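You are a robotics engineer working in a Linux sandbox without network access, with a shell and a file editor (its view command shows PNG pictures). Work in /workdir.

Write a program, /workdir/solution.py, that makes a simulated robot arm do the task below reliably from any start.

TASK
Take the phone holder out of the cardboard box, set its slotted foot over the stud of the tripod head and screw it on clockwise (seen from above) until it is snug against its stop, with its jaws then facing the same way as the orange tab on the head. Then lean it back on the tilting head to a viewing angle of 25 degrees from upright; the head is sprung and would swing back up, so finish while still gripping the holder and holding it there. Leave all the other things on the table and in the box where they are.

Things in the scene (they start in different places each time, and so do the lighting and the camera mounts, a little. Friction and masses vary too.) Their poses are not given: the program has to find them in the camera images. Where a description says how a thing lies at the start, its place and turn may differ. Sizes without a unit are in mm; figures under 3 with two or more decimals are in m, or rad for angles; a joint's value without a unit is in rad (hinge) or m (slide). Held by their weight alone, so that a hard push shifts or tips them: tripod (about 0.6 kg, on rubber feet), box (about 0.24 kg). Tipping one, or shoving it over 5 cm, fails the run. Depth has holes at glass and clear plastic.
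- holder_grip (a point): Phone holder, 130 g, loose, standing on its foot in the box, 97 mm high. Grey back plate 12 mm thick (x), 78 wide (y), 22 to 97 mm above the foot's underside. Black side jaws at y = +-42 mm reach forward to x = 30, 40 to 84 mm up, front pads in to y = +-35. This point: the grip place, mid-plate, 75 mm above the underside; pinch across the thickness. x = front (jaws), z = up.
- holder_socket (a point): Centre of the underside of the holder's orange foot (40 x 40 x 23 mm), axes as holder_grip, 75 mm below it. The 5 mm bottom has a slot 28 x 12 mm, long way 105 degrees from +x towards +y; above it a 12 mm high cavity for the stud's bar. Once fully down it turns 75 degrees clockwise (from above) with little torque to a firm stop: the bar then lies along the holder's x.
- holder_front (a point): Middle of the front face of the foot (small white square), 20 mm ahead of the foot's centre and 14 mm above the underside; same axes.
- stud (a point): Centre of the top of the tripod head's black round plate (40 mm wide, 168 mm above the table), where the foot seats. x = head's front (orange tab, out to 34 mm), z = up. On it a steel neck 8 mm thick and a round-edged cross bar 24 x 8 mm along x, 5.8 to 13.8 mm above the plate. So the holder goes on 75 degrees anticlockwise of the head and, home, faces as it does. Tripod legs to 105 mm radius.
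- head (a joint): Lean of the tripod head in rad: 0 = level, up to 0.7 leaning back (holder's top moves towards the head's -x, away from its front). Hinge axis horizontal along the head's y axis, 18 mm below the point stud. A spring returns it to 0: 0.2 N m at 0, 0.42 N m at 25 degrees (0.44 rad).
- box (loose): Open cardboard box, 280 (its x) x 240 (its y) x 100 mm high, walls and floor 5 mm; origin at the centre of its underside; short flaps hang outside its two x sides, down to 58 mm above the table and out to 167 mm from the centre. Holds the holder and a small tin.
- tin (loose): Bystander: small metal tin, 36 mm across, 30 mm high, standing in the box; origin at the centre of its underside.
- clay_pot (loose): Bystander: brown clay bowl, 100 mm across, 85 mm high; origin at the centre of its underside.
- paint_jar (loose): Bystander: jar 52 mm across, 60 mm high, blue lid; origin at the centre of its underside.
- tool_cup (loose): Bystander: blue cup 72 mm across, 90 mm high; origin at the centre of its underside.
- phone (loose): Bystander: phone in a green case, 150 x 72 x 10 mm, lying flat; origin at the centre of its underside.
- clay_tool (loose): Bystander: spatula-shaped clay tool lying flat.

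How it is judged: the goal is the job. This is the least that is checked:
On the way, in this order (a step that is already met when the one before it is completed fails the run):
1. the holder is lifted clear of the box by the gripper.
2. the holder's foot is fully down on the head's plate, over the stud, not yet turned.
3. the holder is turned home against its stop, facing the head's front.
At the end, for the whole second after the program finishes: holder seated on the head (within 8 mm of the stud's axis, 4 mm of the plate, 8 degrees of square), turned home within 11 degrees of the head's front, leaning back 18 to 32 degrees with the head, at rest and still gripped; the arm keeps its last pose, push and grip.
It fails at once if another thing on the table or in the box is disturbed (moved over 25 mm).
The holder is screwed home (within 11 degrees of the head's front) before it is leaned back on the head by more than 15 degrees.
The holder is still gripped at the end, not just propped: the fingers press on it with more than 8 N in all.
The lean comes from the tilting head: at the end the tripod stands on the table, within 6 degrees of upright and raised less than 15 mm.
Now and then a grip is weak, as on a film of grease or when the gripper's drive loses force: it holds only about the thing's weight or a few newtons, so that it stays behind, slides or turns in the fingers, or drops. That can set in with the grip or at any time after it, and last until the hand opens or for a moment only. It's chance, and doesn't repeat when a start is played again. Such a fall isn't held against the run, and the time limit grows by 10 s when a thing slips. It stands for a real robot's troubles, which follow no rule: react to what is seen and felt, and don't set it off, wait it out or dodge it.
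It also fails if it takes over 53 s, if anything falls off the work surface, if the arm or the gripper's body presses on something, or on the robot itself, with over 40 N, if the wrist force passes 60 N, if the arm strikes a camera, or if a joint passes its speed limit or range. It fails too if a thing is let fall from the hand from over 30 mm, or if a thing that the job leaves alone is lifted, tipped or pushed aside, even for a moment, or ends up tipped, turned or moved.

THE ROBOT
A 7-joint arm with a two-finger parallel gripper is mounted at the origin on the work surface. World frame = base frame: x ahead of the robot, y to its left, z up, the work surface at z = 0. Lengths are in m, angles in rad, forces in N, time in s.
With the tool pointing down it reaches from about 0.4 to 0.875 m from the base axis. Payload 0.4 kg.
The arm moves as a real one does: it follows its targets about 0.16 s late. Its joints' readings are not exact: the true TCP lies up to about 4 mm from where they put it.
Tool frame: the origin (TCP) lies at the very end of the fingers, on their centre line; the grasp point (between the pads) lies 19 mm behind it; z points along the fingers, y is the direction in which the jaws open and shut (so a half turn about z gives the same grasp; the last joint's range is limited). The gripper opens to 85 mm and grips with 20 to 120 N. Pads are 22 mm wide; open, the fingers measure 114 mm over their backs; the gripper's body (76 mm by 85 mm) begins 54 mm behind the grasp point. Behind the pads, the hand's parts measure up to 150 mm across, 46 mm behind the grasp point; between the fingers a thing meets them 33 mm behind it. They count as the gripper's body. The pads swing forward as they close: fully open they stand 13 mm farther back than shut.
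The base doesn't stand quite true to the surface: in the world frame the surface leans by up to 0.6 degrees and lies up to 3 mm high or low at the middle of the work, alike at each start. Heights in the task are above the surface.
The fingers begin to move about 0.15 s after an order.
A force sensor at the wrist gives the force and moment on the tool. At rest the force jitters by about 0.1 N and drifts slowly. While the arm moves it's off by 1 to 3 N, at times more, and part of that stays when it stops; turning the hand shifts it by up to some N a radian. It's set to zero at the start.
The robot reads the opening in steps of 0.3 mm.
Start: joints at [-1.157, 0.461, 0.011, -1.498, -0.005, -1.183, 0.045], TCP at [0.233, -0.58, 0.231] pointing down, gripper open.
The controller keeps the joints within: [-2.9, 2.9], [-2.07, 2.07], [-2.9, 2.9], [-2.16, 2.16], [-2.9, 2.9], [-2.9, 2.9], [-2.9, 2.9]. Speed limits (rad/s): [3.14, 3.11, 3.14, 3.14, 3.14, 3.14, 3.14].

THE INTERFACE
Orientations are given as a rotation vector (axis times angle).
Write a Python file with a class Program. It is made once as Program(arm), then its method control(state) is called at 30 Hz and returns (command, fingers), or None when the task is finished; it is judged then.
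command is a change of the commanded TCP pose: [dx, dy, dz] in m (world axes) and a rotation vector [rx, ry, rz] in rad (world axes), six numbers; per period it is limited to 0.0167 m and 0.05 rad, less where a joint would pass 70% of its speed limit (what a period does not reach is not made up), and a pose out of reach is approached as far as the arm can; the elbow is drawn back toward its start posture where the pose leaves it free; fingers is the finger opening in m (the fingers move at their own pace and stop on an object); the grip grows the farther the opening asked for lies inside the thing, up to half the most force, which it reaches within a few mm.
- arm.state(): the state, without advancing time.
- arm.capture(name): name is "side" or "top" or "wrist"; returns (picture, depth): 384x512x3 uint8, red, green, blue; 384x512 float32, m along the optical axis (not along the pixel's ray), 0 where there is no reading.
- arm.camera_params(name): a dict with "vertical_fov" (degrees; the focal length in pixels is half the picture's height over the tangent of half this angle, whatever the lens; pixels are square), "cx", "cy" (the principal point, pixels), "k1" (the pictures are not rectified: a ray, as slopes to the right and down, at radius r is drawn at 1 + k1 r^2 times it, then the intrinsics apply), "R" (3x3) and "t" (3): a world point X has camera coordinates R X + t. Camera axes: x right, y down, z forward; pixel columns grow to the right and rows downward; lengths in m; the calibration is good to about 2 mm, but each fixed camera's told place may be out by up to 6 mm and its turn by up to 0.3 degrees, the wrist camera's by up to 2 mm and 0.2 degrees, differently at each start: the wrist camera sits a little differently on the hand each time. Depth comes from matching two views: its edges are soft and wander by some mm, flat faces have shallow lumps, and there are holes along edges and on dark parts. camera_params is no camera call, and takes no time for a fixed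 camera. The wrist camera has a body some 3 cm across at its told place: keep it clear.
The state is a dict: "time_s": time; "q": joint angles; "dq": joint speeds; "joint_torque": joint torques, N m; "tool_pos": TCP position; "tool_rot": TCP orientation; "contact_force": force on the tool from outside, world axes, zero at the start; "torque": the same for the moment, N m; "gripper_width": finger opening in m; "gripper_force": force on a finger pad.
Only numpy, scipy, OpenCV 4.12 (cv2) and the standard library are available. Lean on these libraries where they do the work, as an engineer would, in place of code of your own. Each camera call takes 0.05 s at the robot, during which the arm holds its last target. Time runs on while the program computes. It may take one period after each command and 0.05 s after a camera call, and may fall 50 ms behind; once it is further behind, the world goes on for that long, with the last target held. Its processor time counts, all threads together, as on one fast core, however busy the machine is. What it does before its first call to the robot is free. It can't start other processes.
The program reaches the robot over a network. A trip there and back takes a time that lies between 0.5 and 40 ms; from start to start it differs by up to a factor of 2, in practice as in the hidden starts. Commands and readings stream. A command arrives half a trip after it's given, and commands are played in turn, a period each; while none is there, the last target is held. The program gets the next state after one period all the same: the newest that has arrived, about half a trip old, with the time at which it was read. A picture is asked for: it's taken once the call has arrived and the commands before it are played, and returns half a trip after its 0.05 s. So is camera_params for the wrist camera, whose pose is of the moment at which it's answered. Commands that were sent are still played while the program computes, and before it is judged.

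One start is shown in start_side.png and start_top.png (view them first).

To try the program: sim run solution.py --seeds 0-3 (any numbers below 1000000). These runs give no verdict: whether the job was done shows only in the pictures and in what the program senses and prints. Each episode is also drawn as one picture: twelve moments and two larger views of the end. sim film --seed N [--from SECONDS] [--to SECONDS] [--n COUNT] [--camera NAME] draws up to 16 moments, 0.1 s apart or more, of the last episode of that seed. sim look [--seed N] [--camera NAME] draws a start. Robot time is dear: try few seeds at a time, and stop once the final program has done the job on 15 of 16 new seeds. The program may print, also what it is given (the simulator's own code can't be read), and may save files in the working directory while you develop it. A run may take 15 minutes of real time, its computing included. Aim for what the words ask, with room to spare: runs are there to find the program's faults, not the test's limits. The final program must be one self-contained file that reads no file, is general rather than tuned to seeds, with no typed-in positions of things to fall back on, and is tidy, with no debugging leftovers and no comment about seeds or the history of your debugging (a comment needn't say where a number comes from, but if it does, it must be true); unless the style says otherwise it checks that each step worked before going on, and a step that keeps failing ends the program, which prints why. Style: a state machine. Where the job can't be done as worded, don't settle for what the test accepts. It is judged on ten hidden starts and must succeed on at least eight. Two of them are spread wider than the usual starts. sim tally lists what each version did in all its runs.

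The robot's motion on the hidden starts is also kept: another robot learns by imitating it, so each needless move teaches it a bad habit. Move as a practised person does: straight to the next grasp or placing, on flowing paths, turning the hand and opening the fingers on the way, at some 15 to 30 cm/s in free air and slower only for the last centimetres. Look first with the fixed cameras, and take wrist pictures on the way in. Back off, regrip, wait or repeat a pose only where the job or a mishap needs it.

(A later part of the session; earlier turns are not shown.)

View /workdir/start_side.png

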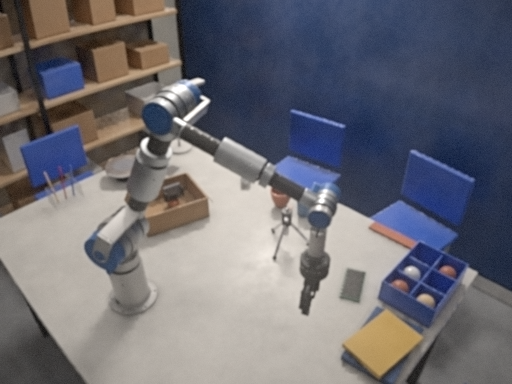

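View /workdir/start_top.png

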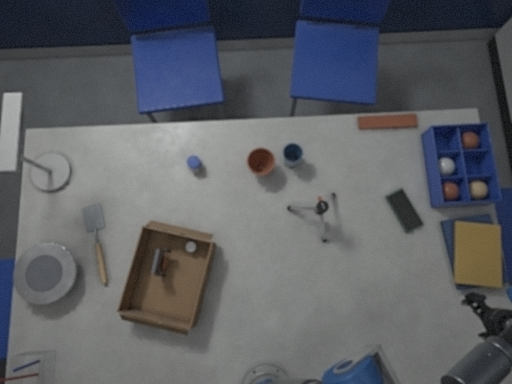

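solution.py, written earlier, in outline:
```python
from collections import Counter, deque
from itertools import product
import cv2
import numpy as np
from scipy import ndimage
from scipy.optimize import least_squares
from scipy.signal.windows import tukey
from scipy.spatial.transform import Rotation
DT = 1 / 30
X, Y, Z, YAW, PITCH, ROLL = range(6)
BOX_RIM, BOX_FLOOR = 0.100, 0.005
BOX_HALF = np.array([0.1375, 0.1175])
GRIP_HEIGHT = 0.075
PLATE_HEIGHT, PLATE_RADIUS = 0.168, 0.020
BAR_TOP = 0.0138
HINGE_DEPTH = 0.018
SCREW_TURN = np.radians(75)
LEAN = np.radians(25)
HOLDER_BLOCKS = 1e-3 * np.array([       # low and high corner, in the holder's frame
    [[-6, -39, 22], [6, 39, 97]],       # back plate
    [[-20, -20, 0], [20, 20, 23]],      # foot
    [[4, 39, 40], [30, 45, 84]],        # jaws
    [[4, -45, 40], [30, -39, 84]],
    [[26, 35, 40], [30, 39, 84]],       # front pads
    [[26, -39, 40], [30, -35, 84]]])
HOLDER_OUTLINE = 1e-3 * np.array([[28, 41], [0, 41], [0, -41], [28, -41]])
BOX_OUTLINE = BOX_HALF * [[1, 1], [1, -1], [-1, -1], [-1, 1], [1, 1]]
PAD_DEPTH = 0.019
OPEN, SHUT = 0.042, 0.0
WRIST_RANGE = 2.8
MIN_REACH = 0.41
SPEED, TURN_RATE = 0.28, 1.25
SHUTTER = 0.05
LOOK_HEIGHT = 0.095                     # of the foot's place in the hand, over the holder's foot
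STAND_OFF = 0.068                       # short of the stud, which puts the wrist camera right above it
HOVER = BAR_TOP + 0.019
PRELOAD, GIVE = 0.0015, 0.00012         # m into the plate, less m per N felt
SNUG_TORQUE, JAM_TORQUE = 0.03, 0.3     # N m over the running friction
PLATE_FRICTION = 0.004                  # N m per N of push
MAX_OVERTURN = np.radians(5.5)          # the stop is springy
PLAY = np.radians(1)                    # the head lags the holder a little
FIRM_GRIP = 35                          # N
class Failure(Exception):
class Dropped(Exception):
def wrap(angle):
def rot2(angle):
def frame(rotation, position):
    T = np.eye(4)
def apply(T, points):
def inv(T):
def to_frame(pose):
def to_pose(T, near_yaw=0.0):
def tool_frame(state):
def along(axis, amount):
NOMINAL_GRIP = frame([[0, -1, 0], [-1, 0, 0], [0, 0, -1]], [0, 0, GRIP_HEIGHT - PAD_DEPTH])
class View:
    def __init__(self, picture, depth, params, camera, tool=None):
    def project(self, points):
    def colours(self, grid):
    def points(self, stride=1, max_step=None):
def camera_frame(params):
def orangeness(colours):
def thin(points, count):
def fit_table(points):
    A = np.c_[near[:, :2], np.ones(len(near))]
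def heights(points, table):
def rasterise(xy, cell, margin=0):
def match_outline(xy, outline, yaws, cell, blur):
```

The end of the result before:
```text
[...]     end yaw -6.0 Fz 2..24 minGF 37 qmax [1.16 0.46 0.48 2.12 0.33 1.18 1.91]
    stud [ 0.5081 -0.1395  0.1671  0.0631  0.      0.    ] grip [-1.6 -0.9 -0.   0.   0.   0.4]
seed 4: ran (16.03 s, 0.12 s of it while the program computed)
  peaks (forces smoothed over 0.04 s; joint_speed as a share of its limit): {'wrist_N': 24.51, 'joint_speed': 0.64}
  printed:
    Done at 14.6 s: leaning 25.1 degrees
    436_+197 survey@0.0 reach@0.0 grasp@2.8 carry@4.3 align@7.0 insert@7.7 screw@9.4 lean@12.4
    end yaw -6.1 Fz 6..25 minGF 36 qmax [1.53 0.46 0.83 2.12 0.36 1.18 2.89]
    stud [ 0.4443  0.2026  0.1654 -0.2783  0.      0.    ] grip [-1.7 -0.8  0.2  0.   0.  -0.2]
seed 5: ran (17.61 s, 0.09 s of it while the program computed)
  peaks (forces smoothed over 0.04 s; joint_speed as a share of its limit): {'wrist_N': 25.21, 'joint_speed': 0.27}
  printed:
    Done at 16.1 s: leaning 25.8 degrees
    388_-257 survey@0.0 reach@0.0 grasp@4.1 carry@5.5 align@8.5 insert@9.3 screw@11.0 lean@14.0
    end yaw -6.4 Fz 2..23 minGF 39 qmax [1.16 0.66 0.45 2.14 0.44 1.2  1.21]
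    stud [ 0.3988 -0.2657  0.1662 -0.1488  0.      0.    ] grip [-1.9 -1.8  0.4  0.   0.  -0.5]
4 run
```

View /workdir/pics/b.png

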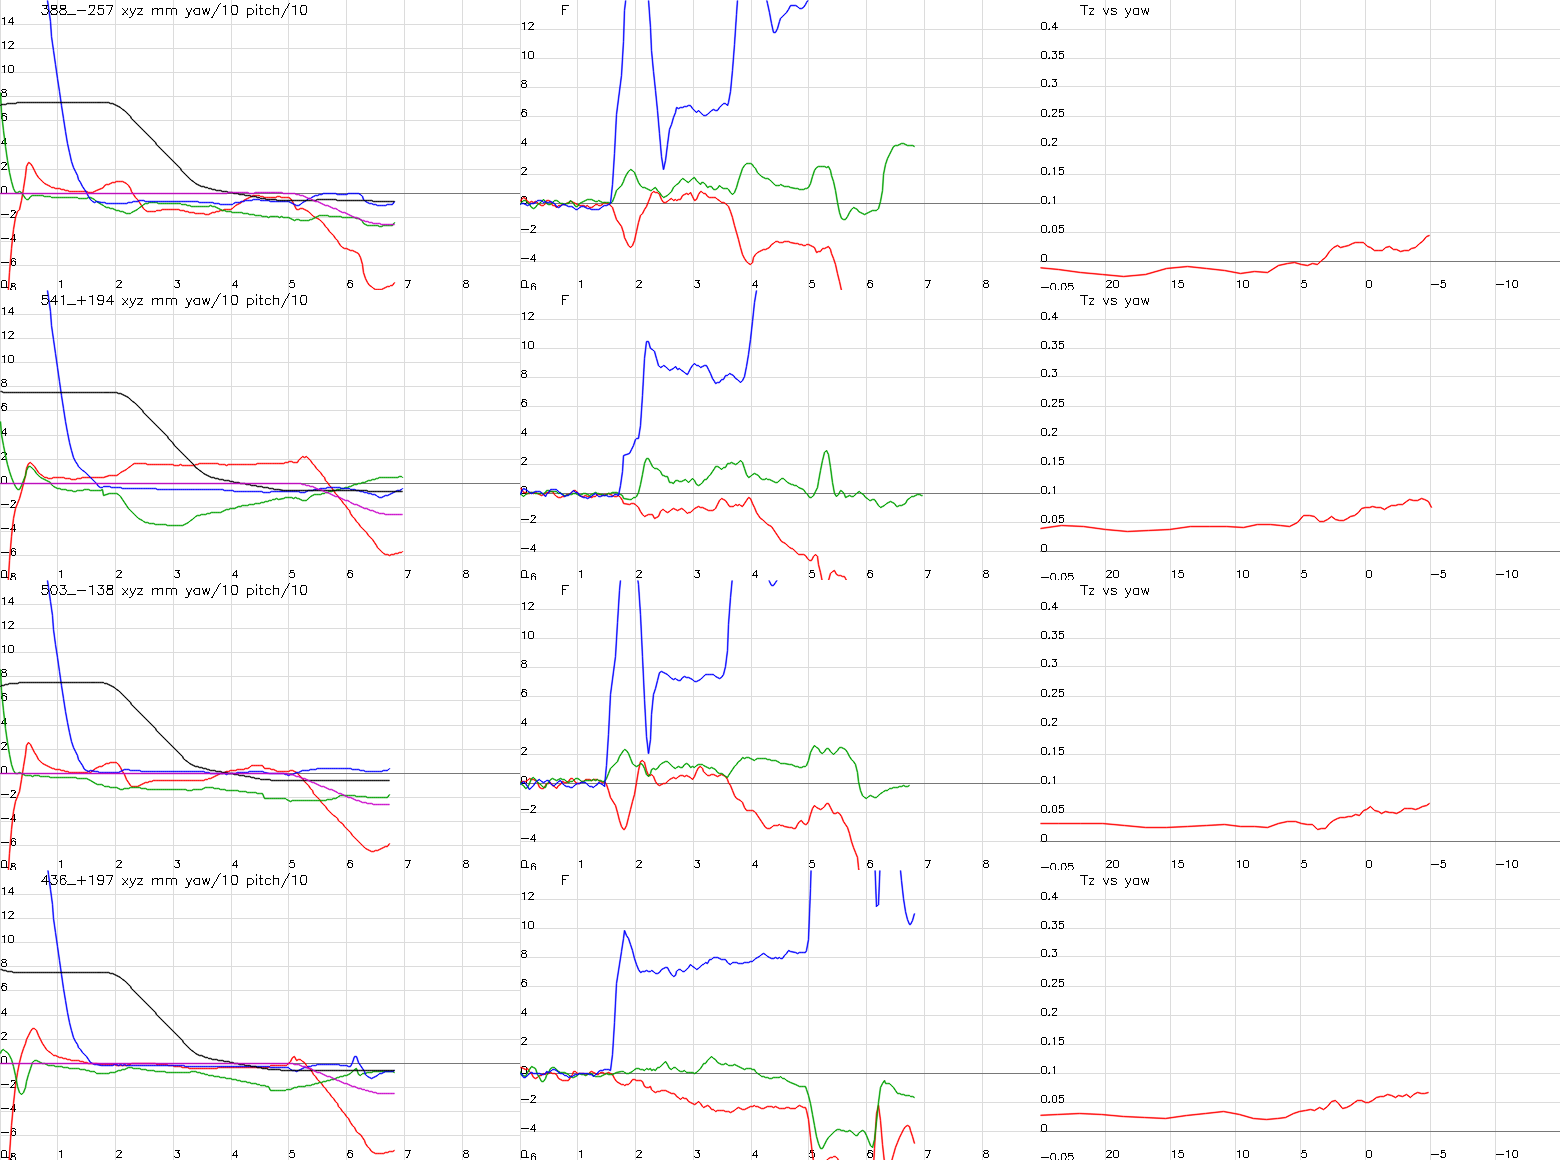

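```bash
cd /workdir; cat > k.py <<'E'
import pickle,glob,sys
from solution import *
np.set_printoptions(precision=3,suppress=True,linewidth=200)
Q=[];T=[]
for f in sorted(glob.glob('data/r/*')):
    d=pickle.load(open(f,'rb'));L=d['log'];q=np.array([l['q'] for l in L]);Q+=list(q[::5]);T+=[tool_frame(l) for l in L[::5]]
    print(f,{n:round(max(abs(l['q'][3]) for l in L if l['name']==n),2) for n in dict.fromkeys(l['name'] for l in L) if n!='survey'})
    i=abs(q[:,3]).argmax();print('   q4',L[i]['name'],L[i]['tool_pos'],q[i]);i=abs(q[:,6]).argmax();print('   q7',L[i]['name'],L[i]['time_s'],q[i])
Q=np.array(Q);T=np.array(T)
def res(p):
    w=T[:,:3,3]-T[:,:3,2]*p[0]-[0,0,p[1]]
    return np.sqrt(p[2]**2+p[3]**2+2*p[2]*p[3]*np.cos(Q[:,3]))-np.linalg.norm(w,axis=1)
r=least_squares(res,[.3,.3,.45,.4]);print(r.x,r.fun.std(),np.sqrt(r.x[2]**2+r.x[3]**2+2*r.x[2]*r.x[3]*np.cos(2.16)))
E
python3 k.py;  python3 an.py 388_-257 541_+194 503_-138 436_+197 >/dev/null
```

View /workdir/pics/a.png

```text
data/r/388_-257.pkl {'reach': np.float64(1.97), 'grasp': np.float64(1.63), 'carry': np.float64(1.96), 'align': np.float64(1.97), 'insert': np.float64(1.84), 'screw': np.float64(1.84), 'lean': np.float64(2.14)}
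   q4 lean [ 0.369 -0.263  0.216] [-0.36   0.026 -0.368 -2.141  0.44  -0.644  0.782]
   q7 lean 14.35 [-0.333  0.245 -0.241 -1.843  0.078 -1.063  1.215]
data/r/436_+197.pkl {'reach': np.float64(2.08), 'grasp': np.float64(2.12), 'carry': np.float64(2.12), 'align': np.float64(2.0), 'insert': np.float64(1.9), 'screw': np.float64(1.88), 'lean': np.float64(2.08)}
   q4 grasp [ 0.406 -0.198  0.058] [-0.486  0.378  0.104 -2.122 -0.063 -0.646 -1.823]
   q7 lean 14.5083 [ 1.53   0.262 -0.83  -2.068 -0.287 -0.681  2.89 ]
data/r/503_-138.pkl {'reach': np.float64(2.12), 'grasp': np.float64(2.04), 'carry': np.float64(2.04), 'align': np.float64(1.84), 'insert': np.float64(1.74), 'screw': np.float64(1.74), 'lean': np.float64(2.09)}
   q4 reach [ 0.396 -0.011  0.233] [-0.287 -0.043  0.326 -2.12   0.014 -1.058 -1.375]
   q7 carry 6.45 [ 0.572  0.223  0.143 -1.903 -0.035 -1.024 -1.909]
data/r/517_+149.pkl {'reach': np.float64(1.87), 'grasp': np.float64(1.95), 'carry': np.float64(1.95), 'align': np.float64(1.87), 'insert': np.float64(1.78), 'screw': np.float64(1.76)}
   q4 carry [ 0.461 -0.195  0.061] [-0.293  0.478 -0.071 -1.951  0.049 -0.724  2.624]
   q7 grasp 2.6917 [-0.271  0.316 -0.092 -1.886  0.034 -0.942  2.678]
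data/r/541_+194.pkl {'reach': np.float64(1.87), 'grasp': np.float64(1.92), 'carry': np.float64(1.92), 'align': np.float64(1.71), 'insert': np.float64(1.65), 'screw': np.float64(1.65), 'lean': np.float64(1.97)}
   q4 lean [0.514 0.204 0.219] [ 0.899  0.263 -0.336 -1.967 -0.427 -0.679  2.844]
   q7 lean 15.7583 [ 0.899  0.263 -0.336 -1.967 -0.427 -0.679  2.844]
data/r/547_-198.pkl {'reach': np.float64(2.07), 'grasp': np.float64(1.79), 'carry': np.float64(1.79), 'align': np.float64(1.73), 'insert': np.float64(1.59), 'screw': np.float64(1.56)}
   q4 reach [ 0.4   -0.098  0.233] [-0.405  0.006  0.234 -2.074 -0.004 -1.058  0.292]
   q7 screw 17.1417 [-0.268  0.438 -0.082 -1.557  0.054 -1.154  1.129]
[0.21  0.132 0.57  0.353] 0.012060828571459339 0.4749067195994828
Traceback (most recent call last):
  File "/workdir/an.py", line 19, in <module>
    T,sh=fit_holder(v,Q,v.tool@d['grip'],[X,Y,Z,ROLL]);T6,_=fit_holder(v,Q,T,[0,1,2,3,4,5])
    ^^^^
ValueError: too many values to unpack (expected 2)
```

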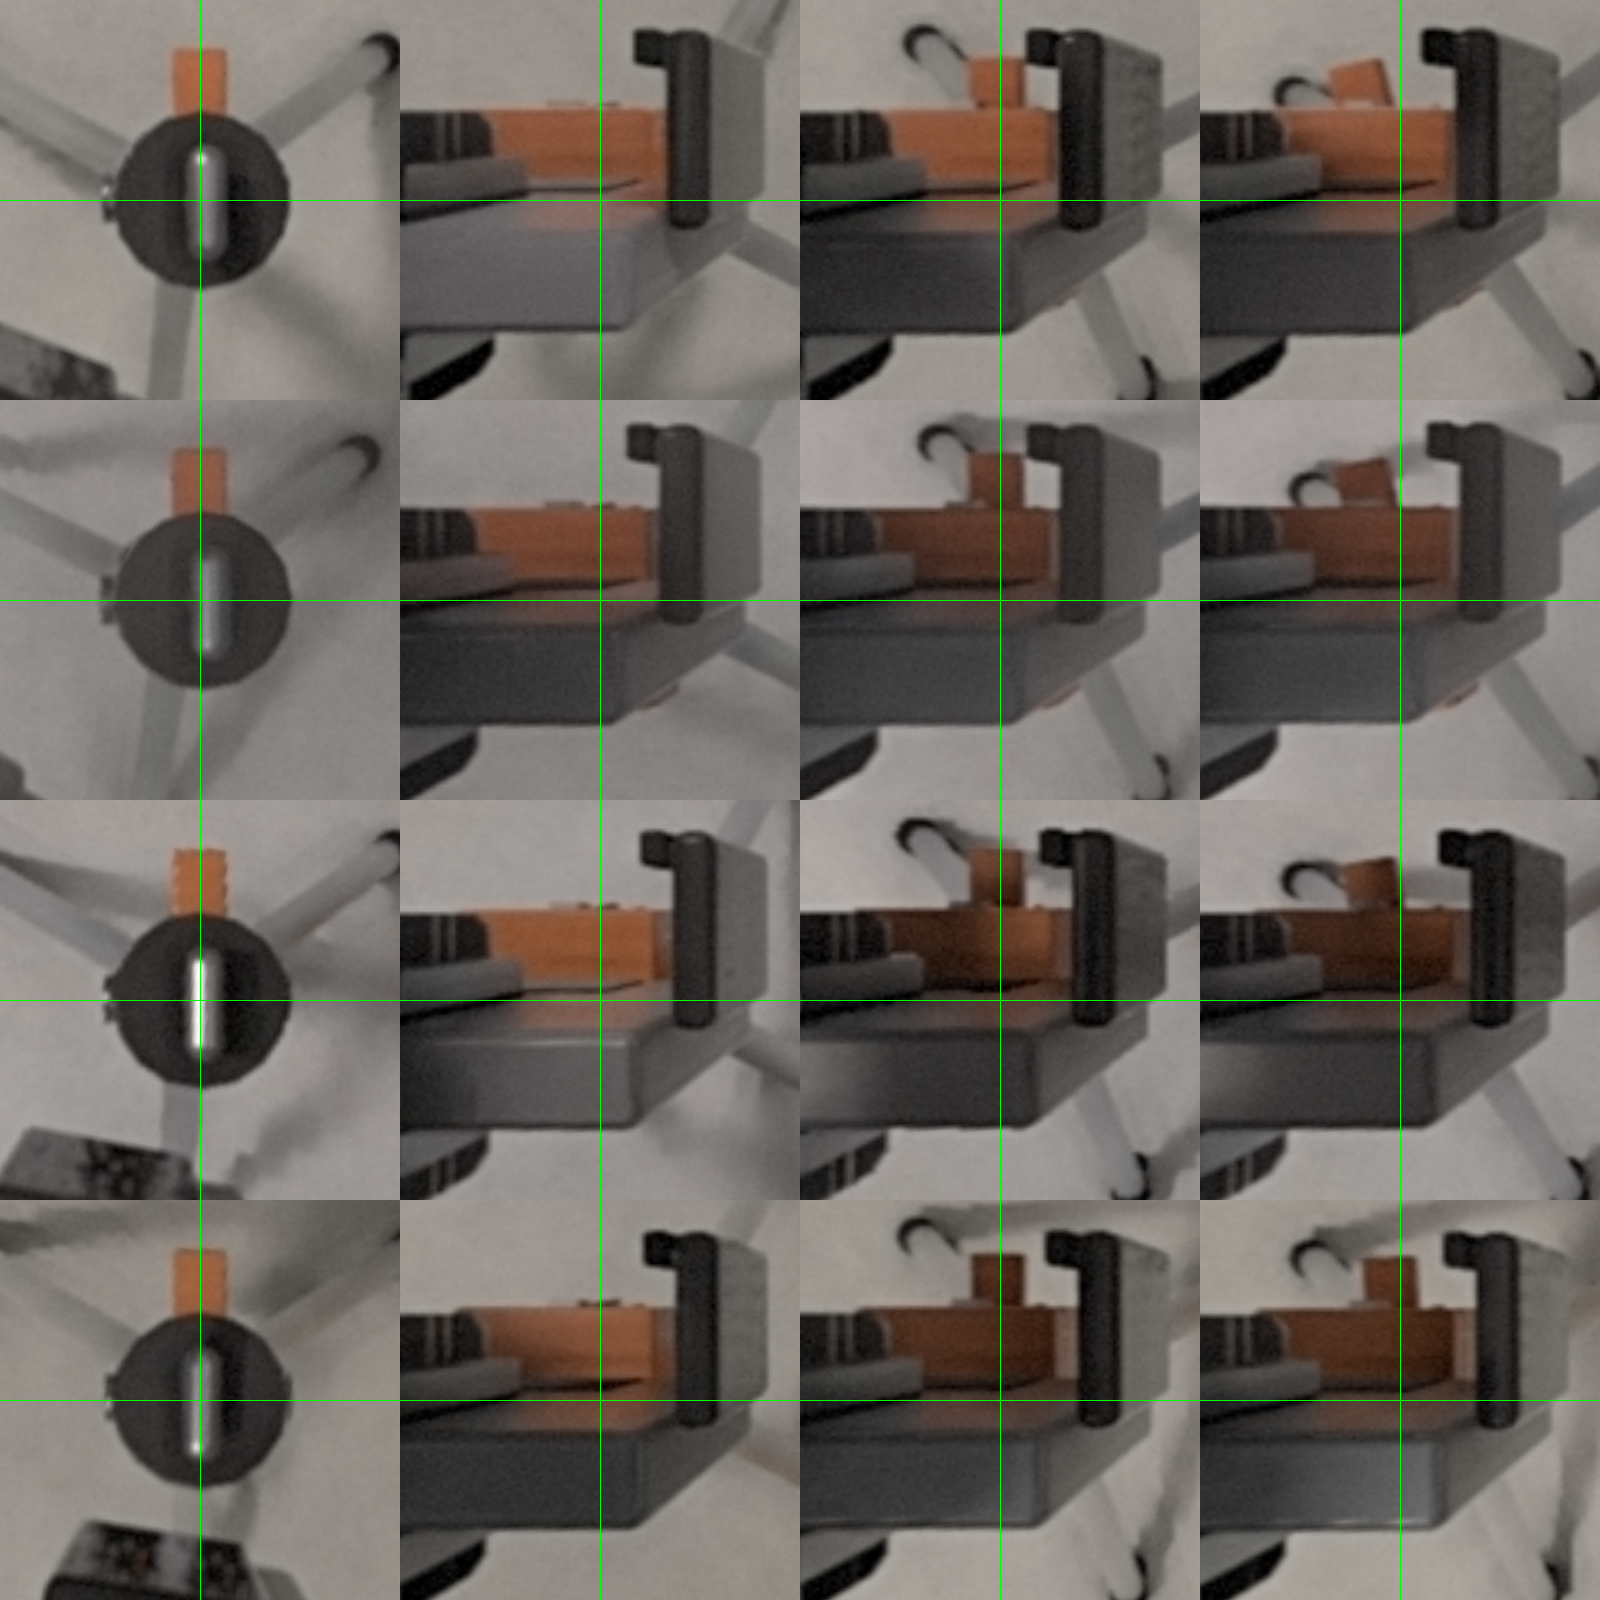

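```bash
cd /workdir; cat > kin.py <<'E'
import pickle,glob
from solution import *
np.set_printoptions(precision=4,suppress=True,linewidth=200)
def fk(Q,ax,pt,T0):
    R=np.tile(np.eye(3),(len(Q),1,1));p=np.zeros((len(Q),3));J=[]
    for i in range(7):
        a=ax[i]/np.linalg.norm(ax[i]);J.append((R@a,R@pt[i]+p));Ri=Rotation.from_rotvec(Q[:,i,None]*a).as_matrix()
        p=p+np.einsum('nij,nj->ni',R,pt[i]-Ri@pt[i]);R=R@Ri
    p=p+R@T0[:3,3];R=R@T0[:3,:3]
    return R,p,np.stack([np.c_[np.cross(a,p-c),a] for a,c in J],2)
if __name__=='__main__':
    Q=[];T=[]
    for f in sorted(glob.glob('data/r/*')):
        L=pickle.load(open(f,'rb'))['log'][::12];Q+=[l['q'] for l in L];T+=[tool_frame(l) for l in L]
    Q=np.array(Q);T=np.array(T)
    import itertools
    best=[]
    for s in itertools.product((1,-1),repeat=6):
        ax=np.array([[0,0,1],[0,s[0],0],[0,0,s[1]],[0,s[2],0],[0,0,s[3]],[0,s[4],0],[0,0,s[5]]],float)
        R,_,_=fk(Q,ax,np.zeros((7,3)),np.eye(4));D=Rotation.from_matrix(R.transpose(0,2,1)@T[:,:3,:3]);m=D.mean();best.append(((m.inv()*D).magnitude().mean(),ax,m))
    e,ax,m=min(best,key=lambda b:b[0]);print(e,ax,m.as_matrix())
    def res(x): return np.r_[(fk(Q,ax,x[:21].reshape(7,3),frame(m.as_matrix(),x[21:]))[1]-T[:,:3,3]).ravel(),1e-4*x]
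    r=least_squares(res,np.zeros(24));print(r.x.reshape(8,3),r.fun.std())
    pickle.dump((ax,r.x[:21].reshape(7,3),frame(m.as_matrix(),r.x[21:])),open('data/kin.pkl','wb'))
E
python3 kin.py; python3 - <<'E'
import pickle,numpy as np
np.set_printoptions(precision=3,suppress=True,linewidth=200)
d=pickle.load(open('/workdir/data/r/436_+197.pkl','rb'))
for l in [l for l in d['log'] if l['name'] in('screw','lean')][::5]: print(l['name'],l['q'],(l['pose']-d['stud'])[3:]*57.3,(l['actual']-d['stud'])*[1e3,1e3,1e3,57.3,57.3,57.3])
E
```

```text
4.1182645185557936e-16 [[ 0.  0.  1.]
 [ 0.  1.  0.]
 [ 0.  0.  1.]
 [ 0. -1.  0.]
 [ 0.  0.  1.]
 [ 0. -1.  0.]
 [ 0.  0.  1.]] [[-1.     -0.0004  0.    ]
 [ 0.0004 -1.     -0.    ]
 [ 0.     -0.      1.    ]]
[[-0.      0.      0.    ]
 [ 0.      0.      0.2726]
 [-0.      0.0761 -0.    ]
 [ 0.      0.      0.7482]
 [-0.      0.0163  0.    ]
 [ 0.      0.      1.1935]
 [ 0.     -0.0252 -0.    ]
 [ 0.     -0.0252  1.4921]] 7.625045893399591e-06
screw [ 0.434  0.202  0.056 -1.882 -0.016 -1.057  1.037] [74.97   0.     0.004] [-0.273 -0.756 -0.132 75.018  0.023 -0.086]
screw [ 0.443  0.203  0.046 -1.881 -0.014 -1.056  1.037] [72.261  0.     0.004] [-0.297 -0.752 -0.16  74.929 -0.016 -0.12 ]
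screw [ 0.454  0.205  0.034 -1.879 -0.011 -1.056  1.084] [64.694  0.     0.004] [-0.343 -0.554 -0.139 72.053 -0.05  -0.107]
screw [ 0.472  0.209  0.013 -1.874 -0.006 -1.056  1.197] [56.305  0.     0.004] [-0.215 -0.338 -0.148 65.286 -0.09  -0.103]
screw [ 0.491  0.213 -0.009 -1.87  -0.001 -1.056  1.334] [47.917  0.     0.004] [-0.109 -0.435 -0.173 57.154 -0.1   -0.105]
screw [ 0.509  0.217 -0.031 -1.865  0.004 -1.057  1.474] [39.529  0.     0.004] [-0.148 -0.545 -0.182 48.799 -0.092 -0.093]
screw [ 0.527  0.221 -0.052 -1.861  0.01  -1.058  1.615] [31.141  0.     0.004] [-0.239 -0.61  -0.19  40.413 -0.08  -0.079]
screw [ 0.543  0.225 -0.072 -1.857  0.015 -1.059  1.756] [22.753  0.     0.004] [-0.333 -0.662 -0.2   32.023 -0.067 -0.067]
screw [ 0.559  0.229 -0.091 -1.853  0.021 -1.06   1.897] [14.364  0.     0.004] [-0.443 -0.658 -0.209 23.634 -0.052 -0.055]
screw [ 0.574  0.233 -0.109 -1.85   0.026 -1.061  2.037] [7.477 0.    0.004] [-0.546 -0.616 -0.221 15.309 -0.036 -0.046]
screw [ 0.586  0.236 -0.123 -1.847  0.031 -1.062  2.151] [4.297 0.    0.004] [-0.617 -0.563 -0.236  8.549 -0.025 -0.044]
screw [ 0.591  0.237 -0.13  -1.846  0.032 -1.062  2.211] [2.865 0.    0.004] [-0.647 -0.742 -0.236  5.016 -0.021 -0.062]
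screw [ 0.592  0.237 -0.131 -1.846  0.033 -1.062  2.242] [1.432 0.    0.004] [-0.667 -0.902 -0.239  3.203 -0.017 -0.071]
screw [ 0.592  0.237 -0.132 -1.845  0.033 -1.063  2.267] [-0.     0.     0.004] [-0.682 -1.049 -0.249  1.714 -0.015 -0.082]
screw [ 0.593  0.238 -0.133 -1.845  0.033 -1.063  2.292] [-1.433  0.     0.004] [-0.697 -1.202 -0.24   0.27  -0.014 -0.093]
screw [ 0.593  0.238 -0.134 -1.845  0.033 -1.063  2.317] [-2.865  0.     0.004] [-0.728 -1.37  -0.239 -1.167 -0.012 -0.107]
screw [ 0.594  0.238 -0.135 -1.845  0.033 -1.063  2.341] [-4.298  0.     0.004] [-0.776 -1.52  -0.244 -2.603 -0.01  -0.121]
screw [ 0.594  0.238 -0.136 -1.845  0.033 -1.064  2.366] [-5.73   0.     0.004] [-0.812 -1.667 -0.243 -4.037 -0.008 -0.135]
lean [ 0.595  0.238 -0.136 -1.845  0.034 -1.064  2.389] [-5.73  -0.034 -0.151] [-0.799 -2.084 -0.351 -5.392 -0.007 -0.307]
lean [ 0.595  0.238 -0.136 -1.845  0.034 -1.064  2.394] [-5.731 -0.857 -0.069] [-0.816 -2.093 -0.357 -5.678 -0.006 -0.31 ]
lean [ 0.601  0.236 -0.137 -1.85   0.022 -1.056  2.409] [-5.739 -3.213  0.168] [ 0.004 -2.095 -0.584 -5.84  -0.634 -0.457]
lean [ 0.626  0.216 -0.139 -1.877 -0.013 -1.021  2.449] [-5.766 -6.423  0.493] [-0.491 -1.824 -0.372 -5.83  -2.827 -0.314]
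lean [ 0.664  0.19  -0.144 -1.917 -0.065 -0.972  2.51 ] [-5.813 -9.679  0.826] [-1.36  -1.418 -0.176 -5.83  -5.927 -0.007]
lean [ 0.706  0.164 -0.149 -1.96  -0.127 -0.922  2.582] [ -5.88  -12.935   1.166] [-2.262 -0.936 -0.102 -5.855 -9.194  0.322]
lean [ 0.749  0.141 -0.155 -2.003 -0.198 -0.876  2.665] [ -5.967 -16.19    1.515] [ -3.16   -0.448  -0.09   -5.907 -12.48    0.661]
lean [ 0.794  0.121 -0.161 -2.046 -0.277 -0.833  2.759] [ -6.078 -19.445   1.875] [ -4.095   0.048  -0.174  -5.978 -15.766   1.009]
lean [ 0.883  0.111 -0.214 -2.081 -0.354 -0.793  2.852] [ -6.211 -22.653   2.245] [ -5.153   0.773   0.045  -6.018 -18.97    1.462]
lean [ 1.169  0.154 -0.485 -2.076 -0.353 -0.744  2.886] [ -6.325 -25.007   2.528] [ -6.177   0.868  -0.418  -6.271 -21.388   2.266]
lean [ 1.427  0.224 -0.731 -2.068 -0.312 -0.703  2.89 ] [ -6.368 -25.828   2.629] [ -7.184   1.289  -1.237  -6.006 -23.707   2.185]
lean [ 1.517  0.257 -0.817 -2.068 -0.292 -0.685  2.89 ] [ -6.37  -25.862   2.633] [ -7.323   1.432  -0.804  -5.912 -24.854   2.158]
lean [ 1.53   0.262 -0.83  -2.068 -0.287 -0.681  2.89 ] [ -6.37  -25.862   2.633] [ -7.21    1.355  -0.649  -6.059 -24.996   2.269]
```

```bash
cd /workdir; cat > ik.py <<'E'
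from kin import *
ax,pt,T0=pickle.load(open('data/kin.pkl','rb'))
q0=np.array([-1.157,0.461,0.011,-1.498,-0.005,-1.183,0.045])
def track(Ts,q,k=.01,w=np.ones(7)):
    out=[]
    for T in Ts:
        for it in range(2):
            R,p,J=fk(q[None],ax,pt,T0);J=J[0];e=np.r_[T[:3,3]-p[0],Rotation.from_matrix(T[:3,:3]@R[0].T).as_rotvec()]
            Ji=np.linalg.pinv(J);q=q+Ji@e+(it==0)*k*(np.eye(7)-Ji@J)@(w*(q0-q))
        out.append(q)
    return np.array(out)
if __name__=='__main__':
  for key in('541_+194','388_-257'):
    d=pickle.load(open('data/r/%s.pkl'%key,'rb'));L=d['log'];Ts=[tool_frame(l) for l in L];Q=np.array([l['q'] for l in L])
    for w in(np.ones(7),np.array([0,1,1,1,1,1,0.]),np.array([0,0,1,0,0,0,0.]),np.array([0,1,1,1,1,1,1.])):
      print(w,[abs(track(Ts,Q[0],k,w)-Q)[:,2].mean().round(3) for k in(.005,.01,.02,.04,.08)])
E
python3 ik.py
```

```text
[1. 1. 1. 1. 1. 1. 1.] [np.float64(0.517), np.float64(0.502), np.float64(0.488), np.float64(0.481), np.float64(0.48)]
[0. 1. 1. 1. 1. 1. 0.] [np.float64(0.257), np.float64(0.116), np.float64(0.006), np.float64(0.074), np.float64(0.113)]
[0. 0. 1. 0. 0. 0. 0.] [np.float64(0.302), np.float64(0.179), np.float64(0.073), np.float64(0.051), np.float64(0.098)]
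[0. 1. 1. 1. 1. 1. 1.] [np.float64(0.325), np.float64(0.275), np.float64(0.273), np.float64(0.286), np.float64(0.296)]
[1. 1. 1. 1. 1. 1. 1.] [np.float64(0.411), np.float64(0.412), np.float64(0.414), np.float64(0.415), np.float64(0.417)]
[0. 1. 1. 1. 1. 1. 0.] [np.float64(0.174), np.float64(0.09), np.float64(0.014), np.float64(0.093), np.float64(0.149)]
[0. 0. 1. 0. 0. 0. 0.] [np.float64(0.23), np.float64(0.149), np.float64(0.093), np.float64(0.118), np.float64(0.185)]
[0. 1. 1. 1. 1. 1. 1.] [np.float64(0.214), np.float64(0.149), np.float64(0.098), np.float64(0.087), np.float64(0.113)]
```

```bash
cd /workdir; cat > ik2.py <<'E'
from ik import *
w=np.array([0,1,1,1,1,1,0.])
def seq(r,az,head,opt,roll=0):
    stud=np.array([r*np.cos(az),r*np.sin(az),.168,head,0,0])
    G=NOMINAL_GRIP if opt=='A' else to_frame([0,0,0,np.pi,0,0])@NOMINAL_GRIP
    pads=to_frame([0,0,.075,0,0,0]);G=G@pads@to_frame([0,0,0,0,0,roll])@inv(pads)
    ty=head+SCREW_TURN+(-np.pi/2 if opt=='A' else np.pi/2)
    q=np.array([az-.05,.25,0,-1.8,0,-1.1,az-ty])
    P=[stud+along(YAW,SCREW_TURN)]*60+[stud+along(YAW,y) for y in np.linspace(SCREW_TURN,-.08,80)]
    Ts=[to_frame(p)@inv(G) for p in P];h=to_frame(stud-along(Z,.018));s=to_frame(P[-1])
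    Ts+=[h@to_frame(along(PITCH,-a))@inv(h)@s@inv(G) for a in np.linspace(0,.45,50)]
    Q=track(Ts,q,.02,w)[59:];return '%s q7 %5.2f q4 %.2f'%(opt,abs(Q[:,6]).max(),abs(Q[:,3]).max())
for r in(.43,.47,.56):
  for az in(-40,-25,-10,15,28,40):
    print(r,az,' | '.join('%d: '%h+seq(r,np.radians(az),np.radians(h),'A')+' '+seq(r,np.radians(az),np.radians(h),'B') for h in(-25,0,25)))
E
python3 ik2.py
```

```bash
cd /workdir; cat > probe2.py <<'E'
E
python3 - <<'E'
s=open('/workdir/solution.py').read()
s+='''
_B=Program
class Program(_B):
    def reach(s):
        p=s.arm.camera_params('top');d=np.degrees
        f=lambda v:(round(float(np.hypot(v[0],v[1])),3),round(float(d(np.arctan2(v[1],v[0])))))
        print('ST',f(s.stud),round(d(s.stud[3])),'H',f(s.holder),round(d(s.holder[3])),'box',f(s.box[0]),round(d(s.box[1])),((s.holder[:2]-s.box[0])@rot2(s.box[1])).round(3))
        return None
        yield
'''
open('/workdir/probe2.py','w').write(s)
E
sim run probe2.py --seeds 100-129 | grep -E "ST|Gave|Error|top cam"
```

```text
0.43 -40 -25: A q7  1.43 q4 2.32 B q7  3.09 q4 2.32 | 0: A q7  0.99 q4 2.19 B q7  3.53 q4 2.19 | 25: A q7  0.82 q4 2.05 B q7  3.96 q4 2.05
0.43 -25 -25: A q7  1.88 q4 2.38 B q7  2.83 q4 2.38 | 0: A q7  1.25 q4 2.27 B q7  3.26 q4 2.27 | 25: A q7  0.82 q4 2.14 B q7  3.70 q4 2.14
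0.43 -10 -25: A q7  2.47 q4 2.40 B q7  2.57 q4 2.40 | 0: A q7  1.51 q4 2.34 B q7  3.00 q4 2.34 | 25: A q7  1.08 q4 2.21 B q7  3.44 q4 2.21
0.43 15 -25: A q7  3.15 q4 2.32 B q7  2.13 q4 2.32 | 0: A q7  2.47 q4 2.40 B q7  2.57 q4 2.40 | 25: A q7  1.51 q4 2.34 B q7  3.00 q4 2.34
0.43 28 -25: A q7  3.38 q4 2.25 B q7  1.90 q4 2.25 | 0: A q7  2.87 q4 2.37 B q7  2.34 q4 2.37 | 25: A q7  2.01 q4 2.38 B q7  2.77 q4 2.38
0.43 40 -25: A q7  3.55 q4 2.17 B q7  1.69 q4 2.17 | 0: A q7  3.15 q4 2.32 B q7  2.13 q4 2.32 | 25: A q7  2.47 q4 2.40 B q7  2.57 q4 2.40
0.47 -40 -25: A q7  1.41 q4 2.24 B q7  3.10 q4 2.24 | 0: A q7  0.97 q4 2.12 B q7  3.53 q4 2.12 | 25: A q7  0.83 q4 1.98 B q7  3.97 q4 1.98
0.47 -25 -25: A q7  1.84 q4 2.29 B q7  2.83 q4 2.29 | 0: A q7  1.23 q4 2.19 B q7  3.27 q4 2.19 | 25: A q7  0.79 q4 2.06 B q7  3.71 q4 2.06
0.47 -10 -25: A q7  2.44 q4 2.31 B q7  2.57 q4 2.31 | 0: A q7  1.49 q4 2.26 B q7  3.01 q4 2.26 | 25: A q7  1.06 q4 2.14 B q7  3.44 q4 2.14
0.47 15 -25: A q7  3.10 q4 2.23 B q7  2.14 q4 2.23 | 0: A q7  2.44 q4 2.31 B q7  2.57 q4 2.31 | 25: A q7  1.49 q4 2.26 B q7  3.01 q4 2.26
0.47 28 -25: A q7  3.32 q4 2.15 B q7  1.91 q4 2.15 | 0: A q7  2.83 q4 2.28 B q7  2.34 q4 2.28 | 25: A q7  1.97 q4 2.30 B q7  2.78 q4 2.30
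0.47 40 -25: A q7  3.49 q4 2.07 B q7  1.70 q4 2.07 | 0: A q7  3.10 q4 2.23 B q7  2.14 q4 2.23 | 25: A q7  2.44 q4 2.31 B q7  2.57 q4 2.31
0.56 -40 -25: A q7  1.38 q4 2.05 B q7  3.09 q4 2.05 | 0: A q7  0.94 q4 1.94 B q7  3.53 q4 1.94 | 25: A q7  0.83 q4 1.79 B q7  3.97 q4 1.79
0.56 -25 -25: A q7  1.72 q4 2.09 B q7  2.83 q4 2.09 | 0: A q7  1.20 q4 2.02 B q7  3.27 q4 2.02 | 25: A q7  0.77 q4 1.89 B q7  3.71 q4 1.89
0.56 -10 -25: A q7  2.29 q4 2.09 B q7  2.57 q4 2.09 | 0: A q7  1.46 q4 2.07 B q7  3.01 q4 2.07 | 25: A q7  1.03 q4 1.97 B q7  3.44 q4 1.97
0.56 15 -25: A q7  2.94 q4 2.00 B q7  2.13 q4 2.00 | 0: A q7  2.29 q4 2.09 B q7  2.57 q4 2.09 | 25: A q7  1.46 q4 2.07 B q7  3.01 q4 2.07
0.56 28 -25: A q7  3.17 q4 1.93 B q7  1.91 q4 1.93 | 0: A q7  2.67 q4 2.05 B q7  2.34 q4 2.05 | 25: A q7  1.84 q4 2.09 B q7  2.78 q4 2.09
0.56 40 -25: A q7  3.35 q4 1.85 B q7  1.70 q4 1.85 | 0: A q7  2.94 q4 2.00 B q7  2.13 q4 2.00 | 25: A q7  2.29 q4 2.09 B q7  2.57 q4 2.09
```

```text
    ST (0.582, 30) -7 H (0.489, -10) 70 box (0.46, -13) 10 [0.037 0.014]
    ST (0.526, -27) -7 H (0.549, 24) 200 box (0.529, 21) -22 [-0.005  0.034]
    ST (0.483, 29) -7 H (0.492, -19) 315 box (0.547, -17) -10 [-0.057 -0.011]
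    ST (0.521, -37) 4 H (0.591, 31) 190 box (0.564, 34) -2 [ 0.041 -0.012]
    ST (0.55, 35) -4 H (0.478, -31) 40 box (0.44, -34) -18 [0.043 0.012]
    ST (0.62, 33) 9 H (0.52, -32) 55 box (0.475, -26) -18 [ 0.035 -0.057]
    ST (0.457, -19) -9 H (0.507, 19) 120 box (0.57, 22) 10 [-0.056 -0.04 ]
    ST (0.479, 24) 8 H (0.449, -33) 265 box (0.451, -28) -6 [-0.02  -0.038]
    ST (0.46, 29) 4 H (0.455, -45) 330 box (0.489, -39) 2 [-0.06  -0.014]
    ST (0.526, -37) -9 H (0.449, 15) 115 box (0.447, 15) 6 [ 0.002 -0.002]
    ST (0.611, -25) -6 H (0.498, 31) 95 box (0.522, 30) 30 [-0.024  0.011]
    ST (0.492, 32) 7 H (0.632, -25) 110 box (0.656, -30) 18 [0.02  0.054]
    ST (0.663, 32) -7 H (0.64, -21) 325 box (0.597, -23) 18 [ 0.051 -0.006]
    ST (0.506, 24) 7 H (0.505, -31) 355 box (0.515, -29) -26 [-0.011 -0.014]
    ST (0.516, -29) 0 H (0.468, 32) 315 box (0.512, 26) 2 [-0.063  0.025]
    ST (0.567, -35) 4 H (0.572, 32) 150 box (0.533, 29) -10 [0.012 0.045]
    ST (0.483, 21) 22 H (0.47, -34) 260 box (0.495, -31) -2 [-0.033 -0.006]
    ST (0.625, 8) -8 H (0.426, -19) 270 box (0.46, -21) -18 [-0.033  0.014]
    ST (0.621, -21) -19 H (0.554, 31) 280 box (0.588, 24) -14 [-0.068  0.026]
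    ST (0.52, 26) -5 H (0.474, -25) 195 box (0.511, -25) -22 [-0.036  0.002]
    ST (0.574, 24) 11 H (0.451, -38) 165 box (0.507, -34) -6 [-0.064 -0.   ]
    ST (0.545, 29) 8 H (0.475, -17) 35 box (0.469, -23) 10 [0.031 0.04 ]
    ST (0.464, 21) -10 H (0.564, -14) 95 box (0.573, -9) -2 [-0.018 -0.046]
    ST (0.516, -34) -25 H (0.511, 8) 250 box (0.505, 9) -14 [ 0.01  -0.007]
    ST (0.604, -10) 1 H (0.583, 28) 0 box (0.639, 29) 14 [-0.051 -0.022]
    ST (0.552, 11) -7 H (0.48, -28) 340 box (0.496, -28) -18 [-0.016  0.002]
    ST (0.571, 28) 19 H (0.453, -30) 320 box (0.457, -33) -10 [0.005 0.022]
    ST (0.499, 25) 16 H (0.661, -18) 180 box (0.62, -20) 26 [ 0.04  -0.018]
    ST (0.518, -16) -14 H (0.508, 41) 30 box (0.509, 39) -2 [-0.017  0.018]
    ST (0.638, -21) -4 H (0.581, 10) 230 box (0.581, 9) -30 [-0.007  0.009]
```

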